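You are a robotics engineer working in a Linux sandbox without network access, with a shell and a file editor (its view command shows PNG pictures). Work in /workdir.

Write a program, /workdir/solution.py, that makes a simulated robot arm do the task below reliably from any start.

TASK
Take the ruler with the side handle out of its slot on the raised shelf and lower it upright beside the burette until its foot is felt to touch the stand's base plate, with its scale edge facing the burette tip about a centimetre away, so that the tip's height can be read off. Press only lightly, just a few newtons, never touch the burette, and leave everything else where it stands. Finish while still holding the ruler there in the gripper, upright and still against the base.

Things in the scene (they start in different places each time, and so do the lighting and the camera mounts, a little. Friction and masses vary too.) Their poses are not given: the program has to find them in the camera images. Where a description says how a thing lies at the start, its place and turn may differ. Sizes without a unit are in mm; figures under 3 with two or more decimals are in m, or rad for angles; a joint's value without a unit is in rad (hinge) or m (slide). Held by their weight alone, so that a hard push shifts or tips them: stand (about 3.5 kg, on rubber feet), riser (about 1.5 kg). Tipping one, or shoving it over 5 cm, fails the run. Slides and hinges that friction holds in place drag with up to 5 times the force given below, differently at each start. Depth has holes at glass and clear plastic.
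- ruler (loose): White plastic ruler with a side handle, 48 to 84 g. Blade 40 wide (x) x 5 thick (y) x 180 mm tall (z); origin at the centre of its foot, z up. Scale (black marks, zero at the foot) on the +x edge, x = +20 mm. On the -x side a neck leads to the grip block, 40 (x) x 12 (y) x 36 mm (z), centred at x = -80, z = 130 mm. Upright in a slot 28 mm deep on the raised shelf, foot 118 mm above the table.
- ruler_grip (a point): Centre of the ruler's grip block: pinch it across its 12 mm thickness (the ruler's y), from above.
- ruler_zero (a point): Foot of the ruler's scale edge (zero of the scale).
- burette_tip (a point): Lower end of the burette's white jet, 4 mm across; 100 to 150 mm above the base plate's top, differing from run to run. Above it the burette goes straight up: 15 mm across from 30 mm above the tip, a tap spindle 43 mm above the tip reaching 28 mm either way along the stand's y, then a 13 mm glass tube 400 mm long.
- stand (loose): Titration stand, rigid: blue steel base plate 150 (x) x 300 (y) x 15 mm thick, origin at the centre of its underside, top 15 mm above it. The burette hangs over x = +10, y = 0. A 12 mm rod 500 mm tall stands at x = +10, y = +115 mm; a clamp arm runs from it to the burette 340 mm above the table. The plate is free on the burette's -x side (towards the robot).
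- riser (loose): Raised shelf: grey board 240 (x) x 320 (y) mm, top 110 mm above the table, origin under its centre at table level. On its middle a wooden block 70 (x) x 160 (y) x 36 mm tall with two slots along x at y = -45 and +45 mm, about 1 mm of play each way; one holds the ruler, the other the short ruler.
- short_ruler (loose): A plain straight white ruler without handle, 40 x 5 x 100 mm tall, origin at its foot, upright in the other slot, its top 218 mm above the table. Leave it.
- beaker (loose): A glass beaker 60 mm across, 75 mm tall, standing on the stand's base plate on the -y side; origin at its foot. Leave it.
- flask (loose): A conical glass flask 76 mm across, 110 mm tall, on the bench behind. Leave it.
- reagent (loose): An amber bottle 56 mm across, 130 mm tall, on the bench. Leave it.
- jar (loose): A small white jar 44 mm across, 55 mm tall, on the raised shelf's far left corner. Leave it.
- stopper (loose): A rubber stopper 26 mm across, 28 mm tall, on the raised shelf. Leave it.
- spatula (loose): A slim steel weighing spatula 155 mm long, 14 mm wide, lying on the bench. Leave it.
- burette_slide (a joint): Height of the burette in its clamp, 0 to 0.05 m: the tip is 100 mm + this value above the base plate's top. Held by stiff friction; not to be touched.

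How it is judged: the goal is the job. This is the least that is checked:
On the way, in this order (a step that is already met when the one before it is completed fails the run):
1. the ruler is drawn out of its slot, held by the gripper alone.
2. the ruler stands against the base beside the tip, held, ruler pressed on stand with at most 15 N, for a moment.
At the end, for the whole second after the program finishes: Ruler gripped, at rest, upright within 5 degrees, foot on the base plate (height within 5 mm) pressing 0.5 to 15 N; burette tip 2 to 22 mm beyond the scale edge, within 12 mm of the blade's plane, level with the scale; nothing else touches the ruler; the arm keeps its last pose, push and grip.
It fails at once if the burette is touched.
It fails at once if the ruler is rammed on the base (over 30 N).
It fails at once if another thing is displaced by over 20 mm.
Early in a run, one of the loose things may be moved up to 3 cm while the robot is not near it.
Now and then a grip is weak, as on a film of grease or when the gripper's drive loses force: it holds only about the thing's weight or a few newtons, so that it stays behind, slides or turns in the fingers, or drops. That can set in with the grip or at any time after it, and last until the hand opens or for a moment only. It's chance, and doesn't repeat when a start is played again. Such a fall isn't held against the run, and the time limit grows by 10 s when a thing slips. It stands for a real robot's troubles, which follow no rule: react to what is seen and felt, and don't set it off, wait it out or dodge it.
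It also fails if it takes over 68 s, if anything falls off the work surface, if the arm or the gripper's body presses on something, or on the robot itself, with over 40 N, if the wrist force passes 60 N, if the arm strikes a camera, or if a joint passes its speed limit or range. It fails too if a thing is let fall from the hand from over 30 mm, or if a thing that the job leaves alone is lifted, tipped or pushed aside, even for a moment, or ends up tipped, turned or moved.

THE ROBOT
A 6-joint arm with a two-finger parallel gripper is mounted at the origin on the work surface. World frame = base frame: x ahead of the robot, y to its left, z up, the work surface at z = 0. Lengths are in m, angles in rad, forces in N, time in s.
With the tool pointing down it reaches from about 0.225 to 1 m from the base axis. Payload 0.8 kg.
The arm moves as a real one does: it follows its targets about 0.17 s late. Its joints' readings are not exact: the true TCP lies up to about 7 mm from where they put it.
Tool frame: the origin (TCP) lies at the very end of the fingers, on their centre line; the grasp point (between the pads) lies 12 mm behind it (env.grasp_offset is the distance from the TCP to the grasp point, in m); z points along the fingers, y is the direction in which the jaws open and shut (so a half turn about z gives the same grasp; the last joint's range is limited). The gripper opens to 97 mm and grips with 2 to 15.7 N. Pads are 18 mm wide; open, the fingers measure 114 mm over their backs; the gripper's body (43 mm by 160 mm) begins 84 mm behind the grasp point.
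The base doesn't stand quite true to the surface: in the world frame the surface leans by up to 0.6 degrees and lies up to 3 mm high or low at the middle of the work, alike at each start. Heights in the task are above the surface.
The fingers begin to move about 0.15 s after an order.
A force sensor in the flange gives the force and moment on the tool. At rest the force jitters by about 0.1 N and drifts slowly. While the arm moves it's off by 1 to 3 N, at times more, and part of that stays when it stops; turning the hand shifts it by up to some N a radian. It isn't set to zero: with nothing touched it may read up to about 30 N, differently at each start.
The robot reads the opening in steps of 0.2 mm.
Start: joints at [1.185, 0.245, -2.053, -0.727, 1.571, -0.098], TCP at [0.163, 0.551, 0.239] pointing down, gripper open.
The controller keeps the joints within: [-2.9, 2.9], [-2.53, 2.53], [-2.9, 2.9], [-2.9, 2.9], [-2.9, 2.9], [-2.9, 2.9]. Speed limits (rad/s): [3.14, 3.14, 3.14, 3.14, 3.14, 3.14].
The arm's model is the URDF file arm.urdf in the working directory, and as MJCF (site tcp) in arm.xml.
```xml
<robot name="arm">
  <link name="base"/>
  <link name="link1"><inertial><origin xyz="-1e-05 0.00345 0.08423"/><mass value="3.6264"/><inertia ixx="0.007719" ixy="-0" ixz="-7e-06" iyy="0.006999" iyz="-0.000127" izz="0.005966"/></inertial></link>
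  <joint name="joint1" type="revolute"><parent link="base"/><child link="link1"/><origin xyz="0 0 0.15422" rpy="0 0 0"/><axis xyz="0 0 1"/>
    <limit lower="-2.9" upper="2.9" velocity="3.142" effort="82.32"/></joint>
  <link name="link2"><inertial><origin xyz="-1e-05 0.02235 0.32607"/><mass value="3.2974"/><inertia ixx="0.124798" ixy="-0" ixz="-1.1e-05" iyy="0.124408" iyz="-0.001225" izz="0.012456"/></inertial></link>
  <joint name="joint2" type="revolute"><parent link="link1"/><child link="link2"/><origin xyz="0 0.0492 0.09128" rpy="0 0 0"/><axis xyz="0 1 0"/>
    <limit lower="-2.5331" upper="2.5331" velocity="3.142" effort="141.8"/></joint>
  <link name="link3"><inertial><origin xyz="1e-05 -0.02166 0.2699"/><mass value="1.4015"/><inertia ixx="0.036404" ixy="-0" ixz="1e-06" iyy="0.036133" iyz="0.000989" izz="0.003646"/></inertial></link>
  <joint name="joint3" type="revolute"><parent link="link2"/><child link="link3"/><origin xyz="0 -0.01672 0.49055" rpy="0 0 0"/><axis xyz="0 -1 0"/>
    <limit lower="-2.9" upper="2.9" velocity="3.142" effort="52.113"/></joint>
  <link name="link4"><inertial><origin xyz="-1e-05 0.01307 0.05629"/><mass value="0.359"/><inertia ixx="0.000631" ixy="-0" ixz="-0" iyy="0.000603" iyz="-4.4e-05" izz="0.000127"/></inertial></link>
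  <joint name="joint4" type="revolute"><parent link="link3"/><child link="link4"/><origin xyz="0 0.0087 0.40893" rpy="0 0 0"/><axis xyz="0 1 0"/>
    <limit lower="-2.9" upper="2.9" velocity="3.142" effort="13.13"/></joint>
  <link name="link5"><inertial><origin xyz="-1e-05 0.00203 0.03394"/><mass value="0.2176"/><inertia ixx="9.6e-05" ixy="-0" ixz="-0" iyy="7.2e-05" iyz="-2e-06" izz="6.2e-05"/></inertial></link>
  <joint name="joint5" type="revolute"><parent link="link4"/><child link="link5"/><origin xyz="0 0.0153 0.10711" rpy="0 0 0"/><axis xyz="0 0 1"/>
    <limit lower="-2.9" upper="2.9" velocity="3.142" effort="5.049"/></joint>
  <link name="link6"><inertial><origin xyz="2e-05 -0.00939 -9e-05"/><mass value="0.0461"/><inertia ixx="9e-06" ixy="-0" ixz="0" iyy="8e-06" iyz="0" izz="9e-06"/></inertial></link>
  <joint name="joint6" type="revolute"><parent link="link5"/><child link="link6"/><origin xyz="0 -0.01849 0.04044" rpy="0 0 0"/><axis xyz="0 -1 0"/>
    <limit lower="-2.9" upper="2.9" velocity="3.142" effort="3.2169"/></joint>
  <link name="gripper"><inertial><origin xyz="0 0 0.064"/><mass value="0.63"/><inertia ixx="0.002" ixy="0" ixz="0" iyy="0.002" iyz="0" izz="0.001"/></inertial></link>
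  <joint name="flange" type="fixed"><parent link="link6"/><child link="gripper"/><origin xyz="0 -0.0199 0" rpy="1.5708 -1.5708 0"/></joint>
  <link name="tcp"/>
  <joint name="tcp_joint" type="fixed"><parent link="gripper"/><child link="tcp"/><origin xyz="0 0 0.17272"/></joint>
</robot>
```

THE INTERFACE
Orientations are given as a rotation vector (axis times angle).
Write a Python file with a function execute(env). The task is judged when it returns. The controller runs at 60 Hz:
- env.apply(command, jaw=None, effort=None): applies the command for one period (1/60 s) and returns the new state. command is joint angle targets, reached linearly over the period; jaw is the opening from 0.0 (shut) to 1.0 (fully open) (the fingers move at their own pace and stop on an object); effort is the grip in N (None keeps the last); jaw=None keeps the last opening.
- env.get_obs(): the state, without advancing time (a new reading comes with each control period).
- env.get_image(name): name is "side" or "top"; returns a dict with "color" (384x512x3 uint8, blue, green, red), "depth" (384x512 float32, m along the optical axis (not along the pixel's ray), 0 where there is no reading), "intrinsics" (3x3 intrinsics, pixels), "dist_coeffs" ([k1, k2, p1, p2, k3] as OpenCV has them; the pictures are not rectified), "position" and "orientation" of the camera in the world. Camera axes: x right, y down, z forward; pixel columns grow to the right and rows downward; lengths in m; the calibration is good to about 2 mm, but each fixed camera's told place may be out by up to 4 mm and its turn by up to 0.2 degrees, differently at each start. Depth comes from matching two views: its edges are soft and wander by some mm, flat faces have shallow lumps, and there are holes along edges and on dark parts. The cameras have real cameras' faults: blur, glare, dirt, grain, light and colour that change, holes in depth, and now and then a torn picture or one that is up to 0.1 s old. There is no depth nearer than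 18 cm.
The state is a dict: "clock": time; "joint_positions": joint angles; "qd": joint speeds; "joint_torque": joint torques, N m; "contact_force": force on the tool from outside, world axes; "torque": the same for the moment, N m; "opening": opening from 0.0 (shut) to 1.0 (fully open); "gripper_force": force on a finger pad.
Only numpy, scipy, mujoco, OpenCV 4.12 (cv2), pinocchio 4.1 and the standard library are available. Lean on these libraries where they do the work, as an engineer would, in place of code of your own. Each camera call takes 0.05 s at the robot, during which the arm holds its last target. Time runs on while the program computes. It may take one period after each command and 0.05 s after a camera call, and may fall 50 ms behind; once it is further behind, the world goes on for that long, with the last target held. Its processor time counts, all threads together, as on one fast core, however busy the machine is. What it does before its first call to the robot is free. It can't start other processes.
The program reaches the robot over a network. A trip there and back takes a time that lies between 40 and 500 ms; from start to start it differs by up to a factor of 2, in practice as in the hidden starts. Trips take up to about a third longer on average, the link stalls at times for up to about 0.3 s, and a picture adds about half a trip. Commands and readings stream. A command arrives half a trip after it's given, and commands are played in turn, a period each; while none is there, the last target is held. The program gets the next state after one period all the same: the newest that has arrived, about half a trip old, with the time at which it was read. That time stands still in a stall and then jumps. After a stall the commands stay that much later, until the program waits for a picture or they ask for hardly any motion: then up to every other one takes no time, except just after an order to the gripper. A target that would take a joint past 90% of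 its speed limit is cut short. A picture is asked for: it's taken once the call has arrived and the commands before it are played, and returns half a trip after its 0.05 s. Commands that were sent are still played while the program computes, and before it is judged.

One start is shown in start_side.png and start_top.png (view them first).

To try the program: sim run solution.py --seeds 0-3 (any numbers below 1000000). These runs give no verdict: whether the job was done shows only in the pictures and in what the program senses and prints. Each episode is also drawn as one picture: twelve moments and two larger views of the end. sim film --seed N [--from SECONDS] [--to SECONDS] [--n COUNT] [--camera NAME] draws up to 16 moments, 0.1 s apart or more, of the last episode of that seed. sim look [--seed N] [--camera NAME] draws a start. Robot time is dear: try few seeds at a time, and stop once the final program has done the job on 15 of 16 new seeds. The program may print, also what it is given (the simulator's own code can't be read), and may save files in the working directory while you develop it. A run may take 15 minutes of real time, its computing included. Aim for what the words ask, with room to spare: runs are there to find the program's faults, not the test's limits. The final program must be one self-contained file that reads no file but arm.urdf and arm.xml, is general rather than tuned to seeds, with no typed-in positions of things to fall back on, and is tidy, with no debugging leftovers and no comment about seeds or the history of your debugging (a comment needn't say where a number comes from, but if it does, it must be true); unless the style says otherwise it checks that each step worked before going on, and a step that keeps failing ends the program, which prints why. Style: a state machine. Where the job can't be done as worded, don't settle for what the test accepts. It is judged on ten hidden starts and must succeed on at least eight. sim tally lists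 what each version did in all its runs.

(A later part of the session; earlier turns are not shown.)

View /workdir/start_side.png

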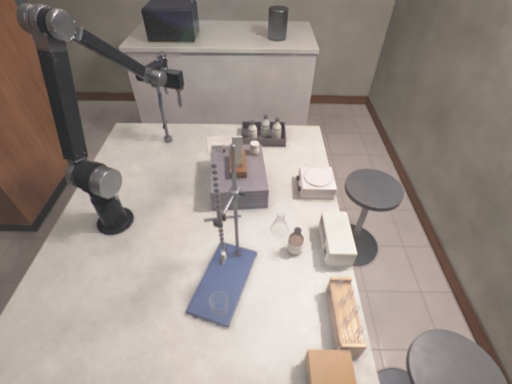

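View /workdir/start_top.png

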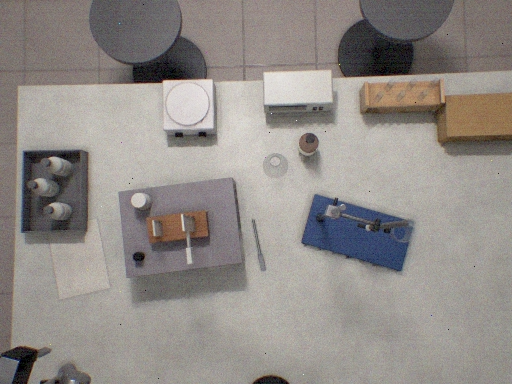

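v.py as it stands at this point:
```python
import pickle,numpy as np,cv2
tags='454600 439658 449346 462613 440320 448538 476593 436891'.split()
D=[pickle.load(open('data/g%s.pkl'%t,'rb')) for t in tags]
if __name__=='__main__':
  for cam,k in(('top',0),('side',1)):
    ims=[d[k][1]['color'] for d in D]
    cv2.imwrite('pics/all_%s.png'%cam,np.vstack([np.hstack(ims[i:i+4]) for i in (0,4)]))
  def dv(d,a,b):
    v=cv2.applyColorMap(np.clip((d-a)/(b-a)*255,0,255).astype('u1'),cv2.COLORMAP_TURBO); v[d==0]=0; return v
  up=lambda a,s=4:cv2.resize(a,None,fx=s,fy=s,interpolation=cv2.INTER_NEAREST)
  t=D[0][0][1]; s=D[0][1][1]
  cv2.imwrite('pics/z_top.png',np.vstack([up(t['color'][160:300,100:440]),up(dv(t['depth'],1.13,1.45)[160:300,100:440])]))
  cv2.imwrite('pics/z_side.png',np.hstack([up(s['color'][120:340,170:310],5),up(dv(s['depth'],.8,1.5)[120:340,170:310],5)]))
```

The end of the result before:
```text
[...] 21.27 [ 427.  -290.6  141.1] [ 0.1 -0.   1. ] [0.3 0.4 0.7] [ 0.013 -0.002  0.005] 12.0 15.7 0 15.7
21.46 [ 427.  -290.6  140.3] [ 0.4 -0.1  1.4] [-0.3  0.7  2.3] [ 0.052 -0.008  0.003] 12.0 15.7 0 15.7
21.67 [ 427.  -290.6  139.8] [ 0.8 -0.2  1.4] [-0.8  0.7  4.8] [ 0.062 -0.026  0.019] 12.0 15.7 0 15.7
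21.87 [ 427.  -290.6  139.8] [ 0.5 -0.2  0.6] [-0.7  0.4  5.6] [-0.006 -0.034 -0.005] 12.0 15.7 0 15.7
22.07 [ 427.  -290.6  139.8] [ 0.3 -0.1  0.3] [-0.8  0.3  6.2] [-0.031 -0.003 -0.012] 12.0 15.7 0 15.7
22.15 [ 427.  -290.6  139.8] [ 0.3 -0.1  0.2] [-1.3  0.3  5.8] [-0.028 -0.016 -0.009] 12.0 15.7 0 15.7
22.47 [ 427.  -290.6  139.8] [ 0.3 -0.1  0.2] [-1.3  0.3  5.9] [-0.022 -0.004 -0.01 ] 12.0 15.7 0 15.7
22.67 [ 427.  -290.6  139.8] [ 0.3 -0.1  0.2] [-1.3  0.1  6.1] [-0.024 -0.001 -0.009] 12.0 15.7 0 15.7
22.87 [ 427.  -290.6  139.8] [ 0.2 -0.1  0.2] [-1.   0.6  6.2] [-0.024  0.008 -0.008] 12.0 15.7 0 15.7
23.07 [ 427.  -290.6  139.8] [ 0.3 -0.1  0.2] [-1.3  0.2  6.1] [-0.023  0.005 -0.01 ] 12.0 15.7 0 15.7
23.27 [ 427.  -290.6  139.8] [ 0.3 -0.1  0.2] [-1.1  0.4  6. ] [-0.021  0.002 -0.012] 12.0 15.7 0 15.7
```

```bash
cd /workdir; cat > solution.py <<'E'
"""Stand the handled ruler on the titration stand's plate, a centimetre from the burette tip.

Poses are 4x4 matrices in the bench frame: the top camera's idea of the world, levelled so that
the bench is z = 0. The burette is placed from the stand's blue plate, and the held ruler is
measured against that plate in the same pictures, so camera and arm errors cancel out.
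"""
import cv2
import mujoco
import numpy as np
from numpy.linalg import inv, norm
from scipy.ndimage import map_coordinates
from scipy.optimize import least_squares
from scipy.spatial.transform import Rotation

cv2.setNumThreads(1)

DT = 1 / 60
TIME_LIMIT = 68.0
JOINT_LIMITS = np.array([2.9, 2.53, 2.9, 2.9, 2.9, 2.9])
JAW_SPAN = 0.097
FULL_GRIP = 15.7
LIGHT_GRIP = 3.0

# The ruler in its own frame; outlines are (x0, x1, z0, z1).
BLADE = (-0.020, 0.020, 0.0, 0.180)
NECK = (-0.060, -0.020, 0.122, 0.138)
BLADE_HALF_THICKNESS = 0.0025
GRIP = np.array([-0.080, 0.0, 0.130])
GRIP_THICKNESS = 0.012
FOOT_IN_SLOT = 0.118

# The stand in its own frame.
PLATE_HALF = np.array([0.075, 0.150])
PLATE_TOP = 0.015
BURETTE_X = 0.010

TIP_GAP = 0.0135                            # burette axis to scale edge; the tip's radius is 2 mm
GOAL_X = BURETTE_X - TIP_GAP - BLADE[1]     # the foot's centre at the end, stand frame
STANDOFF_X = -0.065                         # the foot's centre while still well clear of the burette
HOVER = 0.007                               # foot above the plate before feeling for it
PRESS = 3.5                                 # N
STIFFNESS = 7000.0                          # N/m, ruler on plate, on the stiff side


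class StepFailed(Exception):
    """A step did not work; the message says why."""


# ---------------------------------------------------------------- geometry

def pose(position=(0, 0, 0), yaw=0.0, pitch=0.0):
    T = np.eye(4)
    T[:3, :3] = Rotation.from_euler("ZY", [yaw, pitch]).as_matrix()
    T[:3, 3] = position
    return T


def apply(T, points):
    return np.asarray(points) @ T[:3, :3].T + T[:3, 3]


def shifted(T, offset):
    moved = T.copy()
    moved[:3, 3] += offset
    return moved


def turn_between(start, end):
    return Rotation.from_matrix(end[:3, :3] @ start[:3, :3].T).as_rotvec()


def pitch_of(T):
    """Turn about the frame's own y; positive dips the x axis."""
    return np.arctan2(-T[2, 0], T[2, 2])


def lean_of(T):
    return np.arccos(np.clip(T[2, 2], -1, 1))


def robust_solve(terms, values, scale):
    return least_squares(lambda x: terms @ x - values, np.zeros(terms.shape[1]), jac=lambda x: terms,
                         loss="cauchy", f_scale=scale, x_scale="jac", max_nfev=25)


# ---------------------------------------------------------------- cameras

def median_of_three(a, b, c):
    return np.maximum(np.minimum(a, b), np.minimum(np.maximum(a, b), c))


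def sample(image, pixels):
    return map_coordinates(image, [pixels[..., 1], pixels[..., 0]], order=1, mode="nearest")


class Camera:
    """A fixed camera. Each look merges three pictures, which outvotes a torn or stale one."""

    def __init__(self, env, name):
        self.env, self.name = env, name
        shot = self.merge()
        self.K, self.distortion = shot["intrinsics"], shot["dist_coeffs"]
        rows, cols = self.depth.shape
        pixels = np.dstack(np.meshgrid(np.arange(cols), np.arange(rows))).astype(np.float32)
        flat = cv2.undistortPoints(pixels.reshape(-1, 1, 2), self.K, self.distortion)
        self.rays = np.dstack([flat.reshape(rows, cols, 2), np.ones((rows, cols), np.float32)])
        self.pose = pose(shot["position"])
        self.pose[:3, :3] = Rotation.from_rotvec(shot["orientation"]).as_matrix()
        self.correct(np.eye(4))
        self.plane = self.fit_bench()
        self.correct(inv(bench_frame(self.plane)))

    def merge(self):
        shots = [self.env.get_image(self.name) for _ in range(3)]
        self.color = median_of_three(*[s["color"] for s in shots]).astype(np.float32)
        self.depth = median_of_three(*[s["depth"] for s in shots])
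        return shots[0]

    def correct(self, change):
        """Move the camera's assumed pose, and its points with it."""
        self.pose = change @ self.pose
        self.directions = cv2.transform(self.rays, self.pose[:3, :3])
        self.points = cv2.transform(self.rays * self.depth[..., None], self.pose[:3])

    def look(self):
        self.merge()
        self.correct(np.eye(4))

    def fit_bench(self):
        """The bench as (dz/dx, dz/dy, z at the origin)."""
        points = self.points[::3, ::3].reshape(-1, 3).astype(float)
        points = points[(np.abs(points[:, 2]) < 0.02) & (norm(points[:, :2], axis=1) < 0.9)]
        if len(points) < 1000:
            raise StepFailed(f"the {self.name} camera does not see the bench")
        terms = np.c_[points[:, :2], np.ones(len(points))]
        keep = np.ones(len(points), bool)
        for tolerance in (0.010, 0.006, 0.005, 0.005):
            plane = np.linalg.lstsq(terms[keep], points[keep, 2], rcond=None)[0]
            keep = np.abs(terms @ plane - points[:, 2]) < tolerance
        return plane

    def project(self, points):
        local = apply(inv(self.pose), points).reshape(-1, 3)
        pixels = cv2.projectPoints(local, np.zeros(3), np.zeros(3), self.K, self.distortion)[0]
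        return pixels.reshape(*np.shape(points)[:-1], 2)

    def seen_at(self, pixels):
        """The measured points at these pixels, and which of them have a depth."""
        index = np.rint(pixels).astype(int).clip(0, np.array(self.depth.shape[::-1]) - 1)
        return self.points[index[..., 1], index[..., 0]], self.depth[index[..., 1], index[..., 0]] > 0

    def points_between(self, low, high):
        height = self.points[..., 2]
        return self.points[(height > low) & (height < high) & (self.depth > 0)]

    def side_of(self, T):
        """+1 or -1: on which side of the frame's xz plane the camera is."""
        return np.sign(apply(inv(T), self.pose[:3, 3])[1])

    def blue_and_red(self):
        """Those two channels, scaled so that the bench is neutral."""
        bench = self.color[::4, ::4][np.abs(self.points[::4, ::4, 2]) < 0.006]
        white = np.percentile(bench, 30, axis=0).astype(np.float32)
        return self.color[..., 0] / white[0], self.color[..., 2] / white[2]


def bench_frame(plane):
    frame = pose((0, 0, plane[2]))
    frame[:3, :3] = Rotation.from_rotvec([plane[1], -plane[0], 0]).as_matrix()
    return frame


# ---------------------------------------------------------------- finding the stand

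def find_plate(camera):
    """Rough pose of the stand from the blue patch at plate height, or None."""
    blue, red = camera.blue_and_red()
    level = np.abs(camera.points[..., 2] - PLATE_TOP) < 0.010
    for threshold in (0.17, 0.11, 0.06):
        mask = level & (blue - red > threshold * (blue + red) + 0.02)
        mask = cv2.morphologyEx(mask.astype(np.uint8), cv2.MORPH_OPEN, np.ones((2, 2)), anchor=(0, 0))
        count, labels, stats, _ = cv2.connectedComponentsWithStats(cv2.dilate(mask, np.ones((9, 9))))
        if count < 2:
            continue
        patch = (mask > 0) & (labels == 1 + np.argmax(stats[1:, cv2.CC_STAT_AREA]))
        centre, size, angle = cv2.minAreaRect(np.ascontiguousarray(camera.points[patch][:, :2]))
        if np.abs(np.sort(size) - 2 * PLATE_HALF).max() < 0.018:
            yaw = np.radians(angle) + (np.pi / 2 if size[0] > size[1] else 0)
            if np.dot([np.cos(yaw), np.sin(yaw)], centre) < 0:
                yaw += np.pi
            return pose((*centre, 0), yaw)
    return None


def fit_plate(camera, stand):
    """Refine the stand's pose on the plate's four colour edges."""
    blue, red = camera.blue_and_red()
    blueness = blue - red
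    eye = apply(inv(stand), camera.pose[:3, 3])
    points, normals = [], []
    for axis in (0, 1):
        span = PLATE_HALF[1 - axis] - 0.012
        for sign in (-1, 1):
            normal = sign * np.eye(3)[axis]
            for along in np.arange(-span, span, 0.005):
                point = normal * PLATE_HALF[axis] + along * np.eye(3)[1 - axis]
                # Where the dark side face shows, the blue fades out part of the way down it.
                point[2] = PLATE_TOP * (0.6 if (eye - point) @ normal > 0 else 1)
                points.append(point)
                normals.append(normal)
    points, normals = np.array(points), np.array(normals)
    terms = np.c_[normals[:, :2], np.cross(points, normals)[:, 2], np.ones(len(points))]
    for reach in (0.022, 0.014, 0.012):
        offsets = np.arange(-reach, reach + 1e-6, 0.001)
        pixels = camera.project(apply(stand, points[:, None] + normals[:, None] * offsets[:, None]))
        profile = sample(blueness, pixels)
        outside = profile[:, -3:].mean(axis=1)
        step = profile[:, :3].mean(axis=1) - outside
        hidden = camera.seen_at(pixels)[0][..., 2].max(axis=1) > 0.04
        good = ~hidden & (step > max(0.4 * np.percentile(step, 75), 0.02))
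        if min(good[normals[:, 0] != 0].sum(), 4 * good[normals[:, 1] != 0].sum()) < 24:
            raise StepFailed(f"the {camera.name} camera sees too little of the plate's edges")
        share = np.clip((profile[good] - outside[good, None]) / step[good, None], -0.1, 1.1).mean(axis=1)
        prior = [0, 0, 0, 1.0]
        fit = robust_solve(np.vstack([terms[good], prior]), np.r_[reach * (2 * share - 1), 0], 0.002)
        stand = stand @ pose((*fit.x[:2], 0), fit.x[2])
    if np.median(np.abs(fit.fun)) > 0.0015 or abs(fit.x[3]) > 0.005:
        raise StepFailed(f"the plate's edges in the {camera.name} camera do not fit its size")
    return stand


# ---------------------------------------------------------------- finding the ruler and the hand

def find_ruler_in_slot(camera):
    """Seen from above, the ruler is a 120 mm strip above the short ruler, highest at the blade."""
    height = camera.points[..., 2]
    tall = (height > FOOT_IN_SLOT + 0.107) & (height < FOOT_IN_SLOT + 0.195)
    count, labels, stats, _ = cv2.connectedComponentsWithStats(tall.astype(np.uint8))
    for label in np.flatnonzero((stats[:, cv2.CC_STAT_AREA] > 80) & (stats[:, cv2.CC_STAT_AREA] < 900)):
        points = camera.points[labels == label].astype(float)
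        centre = points[:, :2].mean(axis=0)
        axis = np.linalg.svd(points[:, :2] - centre, full_matrices=False)[2][0]
        highest = points[points[:, 2] > np.percentile(points[:, 2], 92)]
        axis *= np.sign((highest[:, :2].mean(axis=0) - centre) @ axis)
        strip = pose((*centre, FOOT_IN_SLOT), np.arctan2(axis[1], axis[0]))
        local = apply(inv(strip), points)
        back, front = np.percentile(local[:, 0], [1, 99])
        block = local[(local[:, 0] < back + 0.036) & (np.abs(local[:, 2] - GRIP[2] - 0.018) < 0.008)]
        if abs(front - back - 0.120) < 0.015 and local[:, 1].std() < 0.007 and len(block) > 25:
            return strip @ pose(((back + front) / 2 + 0.040, block[:, 1].mean(), 0))
    raise StepFailed("the ruler is not to be seen standing in its slot")


def blade_top(camera, ruler):
    """Height of the blade's top above the given pose's foot."""
    local = apply(inv(ruler), camera.points_between(ruler[2, 3] + 0.14, ruler[2, 3] + 0.22))
    heights = local[(local[:, 0] > -0.015) & (local[:, 0] < 0.035) & (np.abs(local[:, 1]) < 0.015), 2]
    return np.median(np.sort(heights)[-15:]) if len(heights) > 15 else 0.0


def hand_offset(camera, hand):
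    """How far the gripper's body is seen to be from where the joints put it, horizontally."""
    local = apply(inv(hand), camera.points_between(hand[2, 3] + 0.10, hand[2, 3] + 0.18))
    body = local[(np.abs(local[:, 0]) < 0.04) & (np.abs(local[:, 1]) < 0.10)]
    wings = body[np.abs(body[:, 1]) > 0.045]
    offset = np.zeros(3)
    if len(wings) > 80:
        for axis, ends, size in ((0, np.percentile(wings[:, 0], [3, 97]), 0.041),
                                 (1, np.percentile(body[:, 1], [1, 99]), 0.160)):
            if abs(ends[1] - ends[0] - size) < 0.008:
                offset[axis] = ends.mean()
    return hand[:3, :3] @ offset


def match_outline(evidence, cell, slack, angles):
    """Best (share seen, pitch, shift) of the ruler's outline in a map centred on the grasp point."""
    margin = int(slack / cell)
    half = len(evidence) // 2 - margin
    x, z = np.meshgrid(*[np.arange(-half, half + 1) * cell] * 2)
    x, z = x + GRIP[0], z + GRIP[2]

    def inside(grow):
        return np.any([(x > x0 - grow) & (x < x1 + grow) & (z > z0 - grow) & (z < z1 + grow)
                       for x0, x1, z0, z1 in (BLADE, NECK)], axis=0).astype(np.float32)

    template = inside(0) - 0.5 * (inside(0.012) - inside(0.004))
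    best_score, best = -np.inf, None
    for degrees in angles:
        turned = cv2.warpAffine(template, cv2.getRotationMatrix2D((half, half), degrees, 1), template.shape)
        scores = cv2.matchTemplate(evidence, turned, cv2.TM_CCORR)
        _, score, _, (col, row) = cv2.minMaxLoc(scores)
        if score > best_score:
            seen = evidence[row:row + len(turned), col:col + len(turned)][turned > 0.5].mean()
            best_score, best = score, (seen, np.radians(degrees), (np.array([col, row]) - margin) * cell)
    return best


def find_held_ruler(camera, grasp, floor):
    """Rough pose of the ruler however it has turned between the pads, or None.

    grasp is a frame at the grasp point with y across the jaws and z up.
    """
    facing = camera.side_of(grasp)
    local = apply(inv(grasp), camera.points_between(floor + 0.008, grasp[2, 3] + 0.06))
    radius = np.hypot(local[:, 0], local[:, 2])
    near = local[(np.abs(local[:, 1]) < 0.025) & (radius > 0.03) & (radius < 0.17) & (local[:, 0] < 0.11), 1]
    if len(near) < 100:
        return None
    face = near[np.argmax((np.abs(near[:, None] - near[None, ::5]) < 0.002).sum(axis=1))]
    cell = 0.004
    x, z = np.meshgrid(*[np.arange(-52, 53) * cell] * 2)
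    probes = apply(grasp, np.dstack([x, np.full_like(x, face), z]))
    behind = -facing * (apply(inv(grasp), camera.seen_at(camera.project(probes))[0])[..., 1] - face)
    evidence = (np.abs(behind) < 0.006).astype(np.float32) - (behind > 0.010)
    evidence[probes[..., 2] < floor + 0.008] = 0
    seen, pitch, shift = match_outline(evidence, cell, 0.036, range(-30, 100, 3))
    if seen < 0.45:
        return None
    return grasp @ pose((shift[0], face - facing * BLADE_HALF_THICKNESS, shift[1]), pitch=pitch) @ pose(-GRIP)


def outline_samples():
    """Points on the ruler's outline with their outward normals."""
    left, right, foot, top = BLADE
    edges = [((left, 0.008), (left, 0.114), (-1, 0)), ((left, 0.148), (left, 0.174), (-1, 0)),
             ((right, 0.008), (right, 0.174), (1, 0)),
             ((-0.014, foot), (0.014, foot), (0, -1)), ((-0.014, top), (0.014, top), (0, 1)),
             ((-0.052, NECK[2]), (-0.028, NECK[2]), (0, -1)), ((-0.052, NECK[3]), (-0.028, NECK[3]), (0, 1))]
    points, normals = [], []
    for start, end, normal in edges:
        for x, z in np.linspace(start, end, 1 + int(norm(np.subtract(end, start)) / 0.004)):
            points.append((x, 0, z))
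            normals.append((normal[0], 0, normal[1]))
    return np.array(points), np.array(normals, float)


def refine_ruler(camera, ruler):
    """Refine the ruler's pose: across its plane by depth, within it by colour and depth edges."""
    facing = camera.side_of(ruler)
    points, normals = outline_samples()
    points[:, 1] = facing * BLADE_HALF_THICKNESS
    offsets = np.arange(-9, 10) * 0.001
    x, z = np.meshgrid(np.arange(-0.008, 0.009, 0.004), np.arange(0.02, 0.165, 0.004))
    interior = np.dstack([x, np.zeros_like(x), z])
    middle = np.array([0, 0, BLADE[3] / 2])
    # Unknowns: x, z, pitch, and how much colour and depth each fatten the outline in x and z.
    motion = np.c_[normals[:, [0, 2]], np.cross(points - middle, normals)[:, 1]]
    fatten, blank = np.abs(normals[:, [0, 2]]), np.zeros((len(points), 2))
    terms = np.block([[motion, fatten, blank], [motion, blank, fatten]])
    prior = np.diag([0.1, 0.1, 0.005, 0.3, 0.3, 0.1, 0.1])
    for _ in range(3):
        across = apply(inv(ruler), camera.seen_at(camera.project(apply(ruler, interior)))[0])[..., 1]
        across = across[np.abs(across) < 0.010]
        if across.size < 0.3 * x.size:
            raise StepFailed("too little of the blade is in view")
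        ruler = ruler @ pose((0, np.median(across) - facing * BLADE_HALF_THICKNESS, 0))

        pixels = camera.project(apply(ruler, points[:, None] + normals[:, None] * offsets[:, None]))
        seen, valid = camera.seen_at(pixels)
        behind = -facing * apply(inv(ruler), seen)[..., 1]
        clear = ~(valid & (behind < -0.012)).any(axis=1) & valid[:, :4].all(axis=1)

        on_ruler = valid & (np.abs(behind) < 0.009)
        depth_edge = offsets[0] + 0.001 * (on_ruler.sum(axis=1) + 0.5 * (~valid).sum(axis=1) - 0.5)
        depth_weight = 0.4 * (clear & valid[:, -1] & ~on_ruler[:, -1])

        profile = np.stack([sample(camera.color[..., c], pixels) for c in range(3)], axis=-1)
        slope = norm(profile[:, 4:] - profile[:, :-4], axis=-1)
        peak = slope.max(axis=1) + 1e-6
        crest = np.maximum(slope - 0.7 * peak[:, None], 1e-9)
        color_edge = crest @ offsets[2:-2] / crest.sum(axis=1)
        peaked = np.maximum(slope[:, 0], slope[:, -1]) < 0.9 * peak
        color_weight = (clear & peaked) * np.minimum(peak / max(np.median(peak), 15.0), 1)

        weight = np.r_[color_weight, depth_weight]
        values = np.r_[np.r_[color_edge, depth_edge] * weight, np.zeros(len(prior))]
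        step = robust_solve(np.vstack([terms * weight[:, None], prior]), values, 0.001).x
        ruler = ruler @ pose(middle + (step[0], 0, step[1]), pitch=step[2]) @ pose(-middle)
    return ruler


def centre_across(camera, ruler):
    """Average in the top camera's view of where the blade's plane is."""
    local = apply(inv(ruler), camera.points_between(ruler[2, 3] + 0.05, ruler[2, 3] + 0.2))
    crest = local[(np.abs(local[:, 0]) < 0.018) & (np.abs(local[:, 1]) < 0.012) & (local[:, 2] > 0.165)]
    return ruler @ pose((0, np.median(crest[:, 1]) / 2, 0)) if len(crest) > 10 else ruler


# ---------------------------------------------------------------- the arm

class Arm:
    """Streams TCP poses, given in the bench frame, and reads the senses."""

    def __init__(self, env):
        self.env = env
        self.model = mujoco.MjModel.from_xml_path("arm.xml")
        self.data = mujoco.MjData(self.model)
        self.state = env.get_obs()
        self.q = np.array(self.state["joint_positions"])
        self.bench = np.eye(4)      # the bench frame as the joints' readings have it
        self.jaw, self.effort = 1.0, FULL_GRIP

    def forward(self, q):
        self.data.qpos[:] = q
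        mujoco.mj_kinematics(self.model, self.data)
        T = np.eye(4)
        T[:3, :3], T[:3, 3] = self.data.site_xmat[0].reshape(3, 3), self.data.site_xpos[0]
        return T

    def inverse(self, target, q):
        goal, jacobian = self.bench @ target, np.zeros((6, 6))
        for _ in range(30):
            now = self.forward(q)
            error = np.r_[goal[:3, 3] - now[:3, 3], turn_between(now, goal)]
            if np.abs(error).max() < 1e-6 and (np.abs(q) < JOINT_LIMITS - 0.03).all():
                return q
            mujoco.mj_comPos(self.model, self.data)
            mujoco.mj_jacSite(self.model, self.data, jacobian[:3], jacobian[3:], 0)
            q = q + np.linalg.solve(jacobian.T @ jacobian + 1e-6 * np.eye(6), jacobian.T @ error)
        raise StepFailed("a pose is out of the arm's reach")

    @property
    def target(self):
        return inv(self.bench) @ self.forward(self.q)

    @property
    def hand(self):
        return inv(self.bench) @ self.forward(self.state["joint_positions"])

    @property
    def opening(self):
        return self.state["opening"] * JAW_SPAN

    @property
    def clock(self):
        return self.state["clock"]

    @property
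    def wrench(self):
        return np.r_[self.state["contact_force"], self.state["torque"]]

    def step(self, target=None):
        """One period. True if it brought a new reading, False while the link stalls."""
        if target is not None:
            self.q = self.inverse(target, self.q)
        before = self.clock
        self.state = self.env.apply(self.q, jaw=self.jaw, effort=self.effort)
        return self.clock > before

    def wait(self, seconds):
        until = self.clock + seconds
        while self.clock < until:
            self.step()

    def feel(self, count=10):
        """The mean force and moment of that many fresh readings."""
        readings = []
        while len(readings) < count:
            if self.step():
                readings.append(self.wrench)
        return np.mean(readings, axis=0)

    def settle(self):
        """Wait until the arm has caught up with its target and stands still."""
        until, goal, still = self.clock + 1.2, self.target[:3, 3], 0
        while still < 6 and self.clock < until:
            if self.step():
                there = norm(self.hand[:3, 3] - goal) < 0.003 and np.abs(self.state["qd"]).max() < 0.012
                still = still + 1 if there else 0

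    def move(self, *waypoints, speed=0.3, guard=12.0):
        """Minimum-jerk moves with rounded corners; backs off and fails on a force over guard."""
        start = previous = self.target
        legs, end = [], 0.0
        for waypoint in waypoints:
            shift, turn = waypoint[:3, 3] - previous[:3, 3], turn_between(previous, waypoint)
            duration = max(0.25 + norm(shift) / speed, 2.2 * np.sqrt(norm(shift)), 0.25 + norm(turn) / 0.9)
            begin = end - 0.35 * min(duration, legs[-1][1]) if legs else 0.0
            legs.append((begin, duration, shift, turn))
            previous, end = waypoint, begin + duration
        rest = self.wrench[:3]
        for t in np.arange(DT, end + DT, DT):
            target = start.copy()
            for begin, duration, shift, turn in legs:
                u = min(max((t - begin) / duration, 0.0), 1.0)
                u = u ** 3 * (10 - 15 * u + 6 * u * u)
                target[:3, 3] += u * shift
                target[:3, :3] = cv2.Rodrigues(u * turn)[0] @ target[:3, :3]
            self.step(target)
            if norm(self.wrench[:3] - rest) > guard:
                self.move(self.hand, guard=np.inf, speed=1.0)
                raise StepFailed("the hand met something on its way")

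    def set_jaw(self, opening, effort=FULL_GRIP):
        """Order an opening and wait for the fingers to stop."""
        self.jaw, self.effort = opening / JAW_SPAN, effort
        start, last = self.opening, self.opening
        until = self.clock + 1.5
        self.wait(0.25)
        while self.clock < until:
            self.wait(0.1)
            if abs(self.opening - last) < 0.0005 and (abs(self.opening - start) > 0.001
                                                     or abs(self.opening - opening) < 0.001):
                break
            last = self.opening


# ---------------------------------------------------------------- the job

class Job:
    """The state machine: each state does its step, checks it, and names the next state."""

    VISITS = {"survey": 3, "approach": 5, "grasp": 5, "draw": 5, "reseat": 4, "carry": 4, "inspect": 8,
              "align": 8, "press": 5, "regrip": 3, "verify": 5}

    def __init__(self, env):
        self.env = env
        self.arm = Arm(env)
        self.top = self.side = None
        self.stand = None       # the stand's pose
        self.slot = None        # the ruler's pose in its slot
        self.blade_height = None
        self.pinch = None       # the hand in the ruler's frame for the intended grip
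        self.held = None        # the ruler in the hand's frame, as last seen
        self.unloaded = None    # the force sensor's reading with the ruler hanging free

    def run(self):
        visits = dict.fromkeys(self.VISITS, 0)
        state, trouble = "survey", "it does not settle"
        while state != "done":
            visits[state] += 1
            if visits[state] > self.VISITS[state]:
                print(f"Giving up: '{state}' keeps failing: {trouble}")
                return
            print(f"{self.arm.clock:5.1f} s  {state}")
            try:
                state = getattr(self, state)()
            except StepFailed as failure:
                trouble = failure
                print(f"         failed: {failure}")
                state = self.after_failure(state)

    def after_failure(self, state):
        return {"grasp": "reseat", "draw": "reseat", "align": "inspect", "press": "inspect"}.get(state, state)

    # ---- what the states share

    def gripping(self):
        return abs(self.arm.opening - GRIP_THICKNESS) < 0.003

    def locate_stand(self):
        rough = find_plate(self.top)
        if rough is None and self.stand is None:
            raise StepFailed("the stand's plate is not to be seen")
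        self.stand = fit_plate(self.top, self.stand if rough is None else rough)

    def grasp_frame(self):
        """At the grasp point: y across the jaws as the ruler's y is, z up."""
        hand = self.arm.hand
        across = (hand @ inv(self.pinch))[:3, 1]
        ahead = np.cross(across, [0, 0, 1])
        ahead /= norm(ahead)
        frame = hand @ pose((0, 0, -self.env.grasp_offset))
        frame[:3, :3] = np.c_[ahead, across, np.cross(ahead, across)]
        return frame

    def measure(self):
        """Look at the stand and the held ruler; returns the ruler's pose in the stand's frame."""
        self.arm.settle()
        self.top.look()
        self.side.look()
        self.arm.step()
        self.locate_stand()
        self.side.correct(self.stand @ inv(fit_plate(self.side, self.stand)))
        ruler = find_held_ruler(self.side, self.grasp_frame(), PLATE_TOP)
        if ruler is None or not self.gripping():
            raise StepFailed("the ruler is not in the hand")
        ruler = centre_across(self.top, refine_ruler(self.side, ruler))
        self.held = inv(self.arm.hand) @ ruler
        return inv(self.stand) @ ruler

    def hand_for(self, x, y, z):
        """The hand's pose that holds the ruler upright with its foot there in the stand's frame."""
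        return self.stand @ pose((x, y, z)) @ inv(self.held)

    def turn_in_hand(self):
        return pitch_of(self.pinch @ self.held)

    def close_on_grip(self):
        """Close lightly, slide sideways until the ruler is not being bent over, then grip hard."""
        arm = self.arm
        frame = self.grasp_frame()
        rest = arm.feel()
        arm.set_jaw(0.0, LIGHT_GRIP)
        for _ in range(6):
            moment = (arm.feel(6) - rest)[3:] @ frame[:3, 0]
            if abs(moment) < 0.06:
                break
            arm.move(shifted(arm.target, frame[:3, 1] * np.clip(0.012 * moment, -0.003, 0.003)))
            arm.wait(0.2)
        arm.effort = FULL_GRIP
        arm.wait(0.35)
        if not self.gripping():
            raise StepFailed(f"the fingers stopped at {arm.opening * 1000:.0f} mm, not on the grip block")
        if arm.state["gripper_force"] < 0.5 * FULL_GRIP:
            raise StepFailed("the grip is weak")

    # ---- the states

    def survey(self):
        self.top, self.side = Camera(self.env, "top"), Camera(self.env, "side")
        self.arm.bench = bench_frame((self.top.plane + self.side.plane) / 2)
        self.locate_stand()
        self.slot = find_ruler_in_slot(self.top)
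        flip = 1 if self.arm.target[:3, 1] @ self.slot[:3, 1] > 0 else -1
        self.pinch = pose(GRIP - (0, 0, self.env.grasp_offset))
        self.pinch[:3, :3] = np.diag([-flip, flip, -1])
        return "approach"

    def approach(self):
        """Stop just behind the handle, where the ruler and the hand are both in view, and look again."""
        arm = self.arm
        arm.jaw = 0.5
        arm.move(self.slot @ pose((-0.07, 0, 0.06)) @ self.pinch)
        arm.settle()
        self.top.look()
        self.slot = find_ruler_in_slot(self.top)
        self.blade_height = blade_top(self.top, self.slot)
        arm.bench = arm.bench @ pose(-hand_offset(self.top, arm.hand))
        return "grasp"

    def grasp(self):
        arm = self.arm
        grip = self.slot @ self.pinch
        arm.move(shifted(grip, (0, 0, 0.05)), grip, speed=0.1, guard=8.0)
        arm.settle()
        self.close_on_grip()
        self.held = inv(self.pinch)
        return "draw"

    def draw(self):
        """Lift most of the slot's depth, see that the blade came along, then lift it clear."""
        arm = self.arm
        start, lift = arm.target, 0.022
        arm.move(shifted(start, (0, 0, lift)), speed=0.03, guard=8.0)
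        arm.settle()
        self.top.look()
        rise = blade_top(self.top, self.slot) - self.blade_height
        print(f"         the blade rose {rise * 1000:.0f} mm of {lift * 1000:.0f}")
        if rise < 0.65 * lift or not self.gripping() or arm.state["gripper_force"] < 0.5 * FULL_GRIP:
            raise StepFailed("the ruler slips in the fingers")
        self.locate_stand()
        arm.move(shifted(start, (0, 0, 0.075)), speed=0.1)
        return "carry"

    def reseat(self):
        """Let the ruler back down into its slot and take the hand off it."""
        arm = self.arm
        drop = (self.slot @ self.pinch)[2, 3] + 0.003 - arm.target[2, 3]
        if self.gripping() and drop < 0:
            try:
                arm.move(shifted(arm.target, (0, 0, drop)), speed=0.03, guard=5.0)
            except StepFailed:
                print("         the ruler is down")
        arm.set_jaw(0.5 * JAW_SPAN)
        arm.move(shifted(arm.target, (0, 0, 0.05)))
        return "approach"

    def carry(self):
        """Back away from the short ruler, pass in front of the rod, and come down short of the burette."""
        arm = self.arm
        back = shifted(arm.target, -0.08 * self.slot[:3, 0])
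        x, y, z = (inv(self.stand) @ back @ self.held)[:3, 3]
        path = [back]
        if x > STANDOFF_X and y > 0.17:
            path.append(self.hand_for(STANDOFF_X - 0.01, 0.17, z))
        arm.move(*path, self.hand_for(STANDOFF_X - 0.01, 0, z - 0.02), self.hand_for(STANDOFF_X - 0.01, 0, 0.07))
        return "inspect"

    def inspect(self):
        """Clear of the burette, see how the ruler sits in the hand and hold it upright over the plate."""
        arm = self.arm
        x = (inv(self.stand) @ arm.target @ self.held)[0, 3]
        if x > STANDOFF_X + 0.005:
            arm.move(shifted(arm.target, (STANDOFF_X - x) * self.stand[:3, 0] + (0, 0, 0.005)), speed=0.1)
        ruler = self.measure()
        self.report(ruler)
        if abs(self.turn_in_hand()) > np.radians(25):
            raise StepFailed("the ruler has swung down in the fingers")
        arm.move(self.hand_for(STANDOFF_X + 0.005, 0, PLATE_TOP + HOVER + 0.003), speed=0.1)
        return "align"

    def align(self):
        """Step towards the burette, measuring again after each step."""
        arm = self.arm
        for _ in range(4):
            ruler = self.measure()
            self.report(ruler)
            if lean_of(ruler) > np.radians(3):
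                raise StepFailed("the ruler has turned in the fingers")
            x, y, z = ruler[:3, 3]
            gap = self.tip_gap(ruler)
            if abs(gap - TIP_GAP) < 0.002 and abs(y) < 0.003 and z > PLATE_TOP + 0.003:
                return "press"
            arm.move(self.hand_for(GOAL_X, 0, PLATE_TOP + HOVER), speed=0.05, guard=6.0)
        raise StepFailed("the ruler does not stay where it is put")

    def press(self):
        """Creep down until the plate is felt, then trim the force in small steps."""
        arm = self.arm
        self.unloaded = arm.feel(15)
        start = arm.target
        height = (inv(self.stand) @ start @ self.held)[2, 3] - PLATE_TOP
        depth, recent = 0.0, [0.0] * 4
        while np.mean(recent) < 1.3:
            if depth > height + 0.008:
                return "regrip"
            if arm.step(shifted(start, (0, 0, -depth))):
                recent = recent[1:] + [arm.wrench[2] - self.unloaded[2]]
                depth += 0.002 * DT
        touch = depth
        for _ in range(10):
            arm.wait(0.35)
            force = self.pressing()
            if abs(force - PRESS) < 1.0:
                return "verify"
            depth += np.clip((PRESS - force) / STIFFNESS, -0.001, 0.0005)
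            if depth > touch + 0.003:
                break
            arm.step(shifted(start, (0, 0, -depth)))
        return "regrip"

    def regrip(self):
        raise StepFailed("the ruler gives way in the fingers")

    def verify(self):
        ruler = self.measure()
        self.report(ruler)
        force = self.pressing()
        print(f"         pressing with {force:.1f} N")
        if lean_of(ruler) > np.radians(3) or abs(self.tip_gap(ruler) - TIP_GAP) > 0.004 or abs(ruler[1, 3]) > 0.006:
            return "inspect"
        if abs(ruler[2, 3] - PLATE_TOP) > 0.005 or not 2.0 < force < 6.0:
            return "inspect"
        print("Done: the ruler stands on the plate beside the tip.")
        return "done"

    def pressing(self):
        return self.arm.feel()[2] - self.unloaded[2]

    @staticmethod
    def tip_gap(ruler):
        """From the scale edge to the burette's axis, at the middle of the tip's range of heights."""
        return apply(inv(ruler), (BURETTE_X, 0, PLATE_TOP + 0.125))[0] - BLADE[1]

    def report(self, ruler):
        print(f"         tip {self.tip_gap(ruler) * 1000:.1f} mm from the edge and {-ruler[1, 3] * 1000:.1f} mm aside, "
              f"foot {(ruler[2, 3] - PLATE_TOP) * 1000:.1f} mm up, lean {np.degrees(lean_of(ruler)):.1f} deg, "
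              f"turned {np.degrees(self.turn_in_hand()):.1f} deg in the hand")


def execute(env):
    Job(env).run()
E
cat > a6.py <<'E'
from v import *
from solution import *
np.set_printoptions(precision=1,suppress=True)
class E:
    def __init__(s,d): s.d={n:[x[1] for x in d if x[0]==n] for n in('top','side')}
    def get_image(s,n): return s.d[n].pop(0)
for d in D:
    e=E(d);t=Camera(e,'top');s=Camera(e,'side')
    g=find_plate(t);S=fit_plate(t,g);S2=fit_plate(s,S);R=find_ruler_in_slot(t)
    print(g[:2,3]*1e3,S[:2,3]*1e3,S2[:2,3]*1e3,R[:2,3]*1e3,blade_top(t,R))
E
python3 a6.py && cat solution.py rec.py > x.py && sim run x.py --seeds 0-3
```

```text
Traceback (most recent call last):
ValueError: not enough values to unpack (expected 2, got 0)

During handling of the above exception, another exception occurred:

Traceback (most recent call last):
  File "/workdir/a6.py", line 9, in <module>
    g=find_plate(t);S=fit_plate(t,g);S2=fit_plate(s,S);R=find_ruler_in_slot(t)
                      ~~~~~~~~~^^^^^
  File "/workdir/solution.py", line 199, in fit_plate
    eye = apply(inv(stand), camera.pose[:3, 3])
                ~~~^^^^^^^
numpy.linalg.LinAlgError: 0-dimensional array given. Array must be at least two-dimensional
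```

```bash
cd /workdir; cat > a7.py <<'E'
from v import *
from solution import *
class E:
    def __init__(s,d): s.d={n:[x[1] for x in d if x[0]==n] for n in('top','side')}
    def get_image(s,n): return s.d[n].pop(0)
for d in D:
  camera=Camera(E(d),'top')
  blue, red = camera.blue_and_red()
  level = np.abs(camera.points[..., 2] - PLATE_TOP) < 0.010
  for threshold in (0.17, 0.11, 0.06):
        mask = level & (blue - red > threshold * (blue + red) + 0.02)
        mask = cv2.morphologyEx(mask.astype(np.uint8), cv2.MORPH_OPEN, np.ones((3, 3)))
        count, labels, stats, _ = cv2.connectedComponentsWithStats(cv2.dilate(mask, np.ones((9, 9))))
        patch = (mask > 0) & (labels == 1 + np.argmax(stats[1:, cv2.CC_STAT_AREA]))
        print(threshold,cv2.minAreaRect(np.ascontiguousarray(camera.points[patch][:, :2])))
E
python3 a7.py
```

```text
0.17 ((0.5376920700073242, -0.3367125689983368), (0.2997419536113739, 0.15021798014640808), 67.50982666015625)
0.11 ((0.5378178358078003, -0.3375980854034424), (0.3034106492996216, 0.15187780559062958), 67.65023040771484)
0.06 ((0.5383208990097046, -0.3383030295372009), (0.30646243691444397, 0.15521369874477386), 67.58938598632812)
0.17 ((0.4866487979888916, -0.21349287033081055), (0.14985628426074982, 0.29950299859046936), 12.501760482788086)
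0.11 ((0.4870430529117584, -0.21424882113933563), (0.1512223482131958, 0.3024267256259918), 12.384306907653809)
0.06 ((0.48620906472206116, -0.21544715762138367), (0.1541336327791214, 0.30562999844551086), 12.754992485046387)
0.17 ((0.5266605019569397, -0.36263367533683777), (0.3011187016963959, 0.1513703465461731), 70.7232666015625)
0.11 ((0.5271045565605164, -0.363293319940567), (0.30379289388656616, 0.15184754133224487), 70.87960815429688)
0.06 ((0.526940107345581, -0.36325547099113464), (0.3049362599849701, 0.15412847697734833), 70.36534118652344)
0.17 ((0.5256863236427307, -0.2334946244955063), (0.2993393838405609, 0.1498006284236908), 88.60285186767578)
0.11 ((0.5256510376930237, -0.23448242247104645), (0.30253127217292786, 0.15135565400123596), 88.75768280029297)
0.06 ((0.5253924131393433, -0.23358803987503052), (0.303086519241333, 0.1553361713886261), 88.05259704589844)
0.17 ((0.5247234106063843, -0.24560484290122986), (0.29574233293533325, 0.14112931489944458), 71.40338897705078)
0.11 ((0.5271169543266296, -0.24667924642562866), (0.29932475090026855, 0.14798571169376373), 70.22554779052734)
0.06 ((0.5265088081359863, -0.2459702342748642), (0.3010644316673279, 0.1506611704826355), 70.5829849243164)
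0.17 ((0.5893028974533081, -0.16951659321784973), (0.29911553859710693, 0.14869269728660583), 77.73799896240234)
0.11 ((0.5892635583877563, -0.17070606350898743), (0.3026644289493561, 0.15012578666210175), 77.69348907470703)
0.06 ((0.5895257592201233, -0.17079471051692963), (0.30460548400878906, 0.15376359224319458), 77.4638442993164)
0.17 ((0.580230712890625, -0.30155062675476074), (0.30014756321907043, 0.149504616856575), 80.95008850097656)
0.11 ((0.5797781944274902, -0.3014875054359436), (0.3030598759651184, 0.1509210765361786), 80.84075927734375)
0.06 ((0.5799460411071777, -0.3009968400001526), (0.3036912977695465, 0.15385009348392487), 81.02836608886719)
0.17 ((0.5452843904495239, -0.22231295704841614), (0.29877638816833496, 0.14867107570171356), 75.7901840209961)
0.11 ((0.545459508895874, -0.22269535064697266), (0.30161312222480774, 0.1502998173236847), 75.74374389648438)
0.06 ((0.545102596282959, -0.22256387770175934), (0.3049086034297943, 0.15218757092952728), 76.30342864990234)
```

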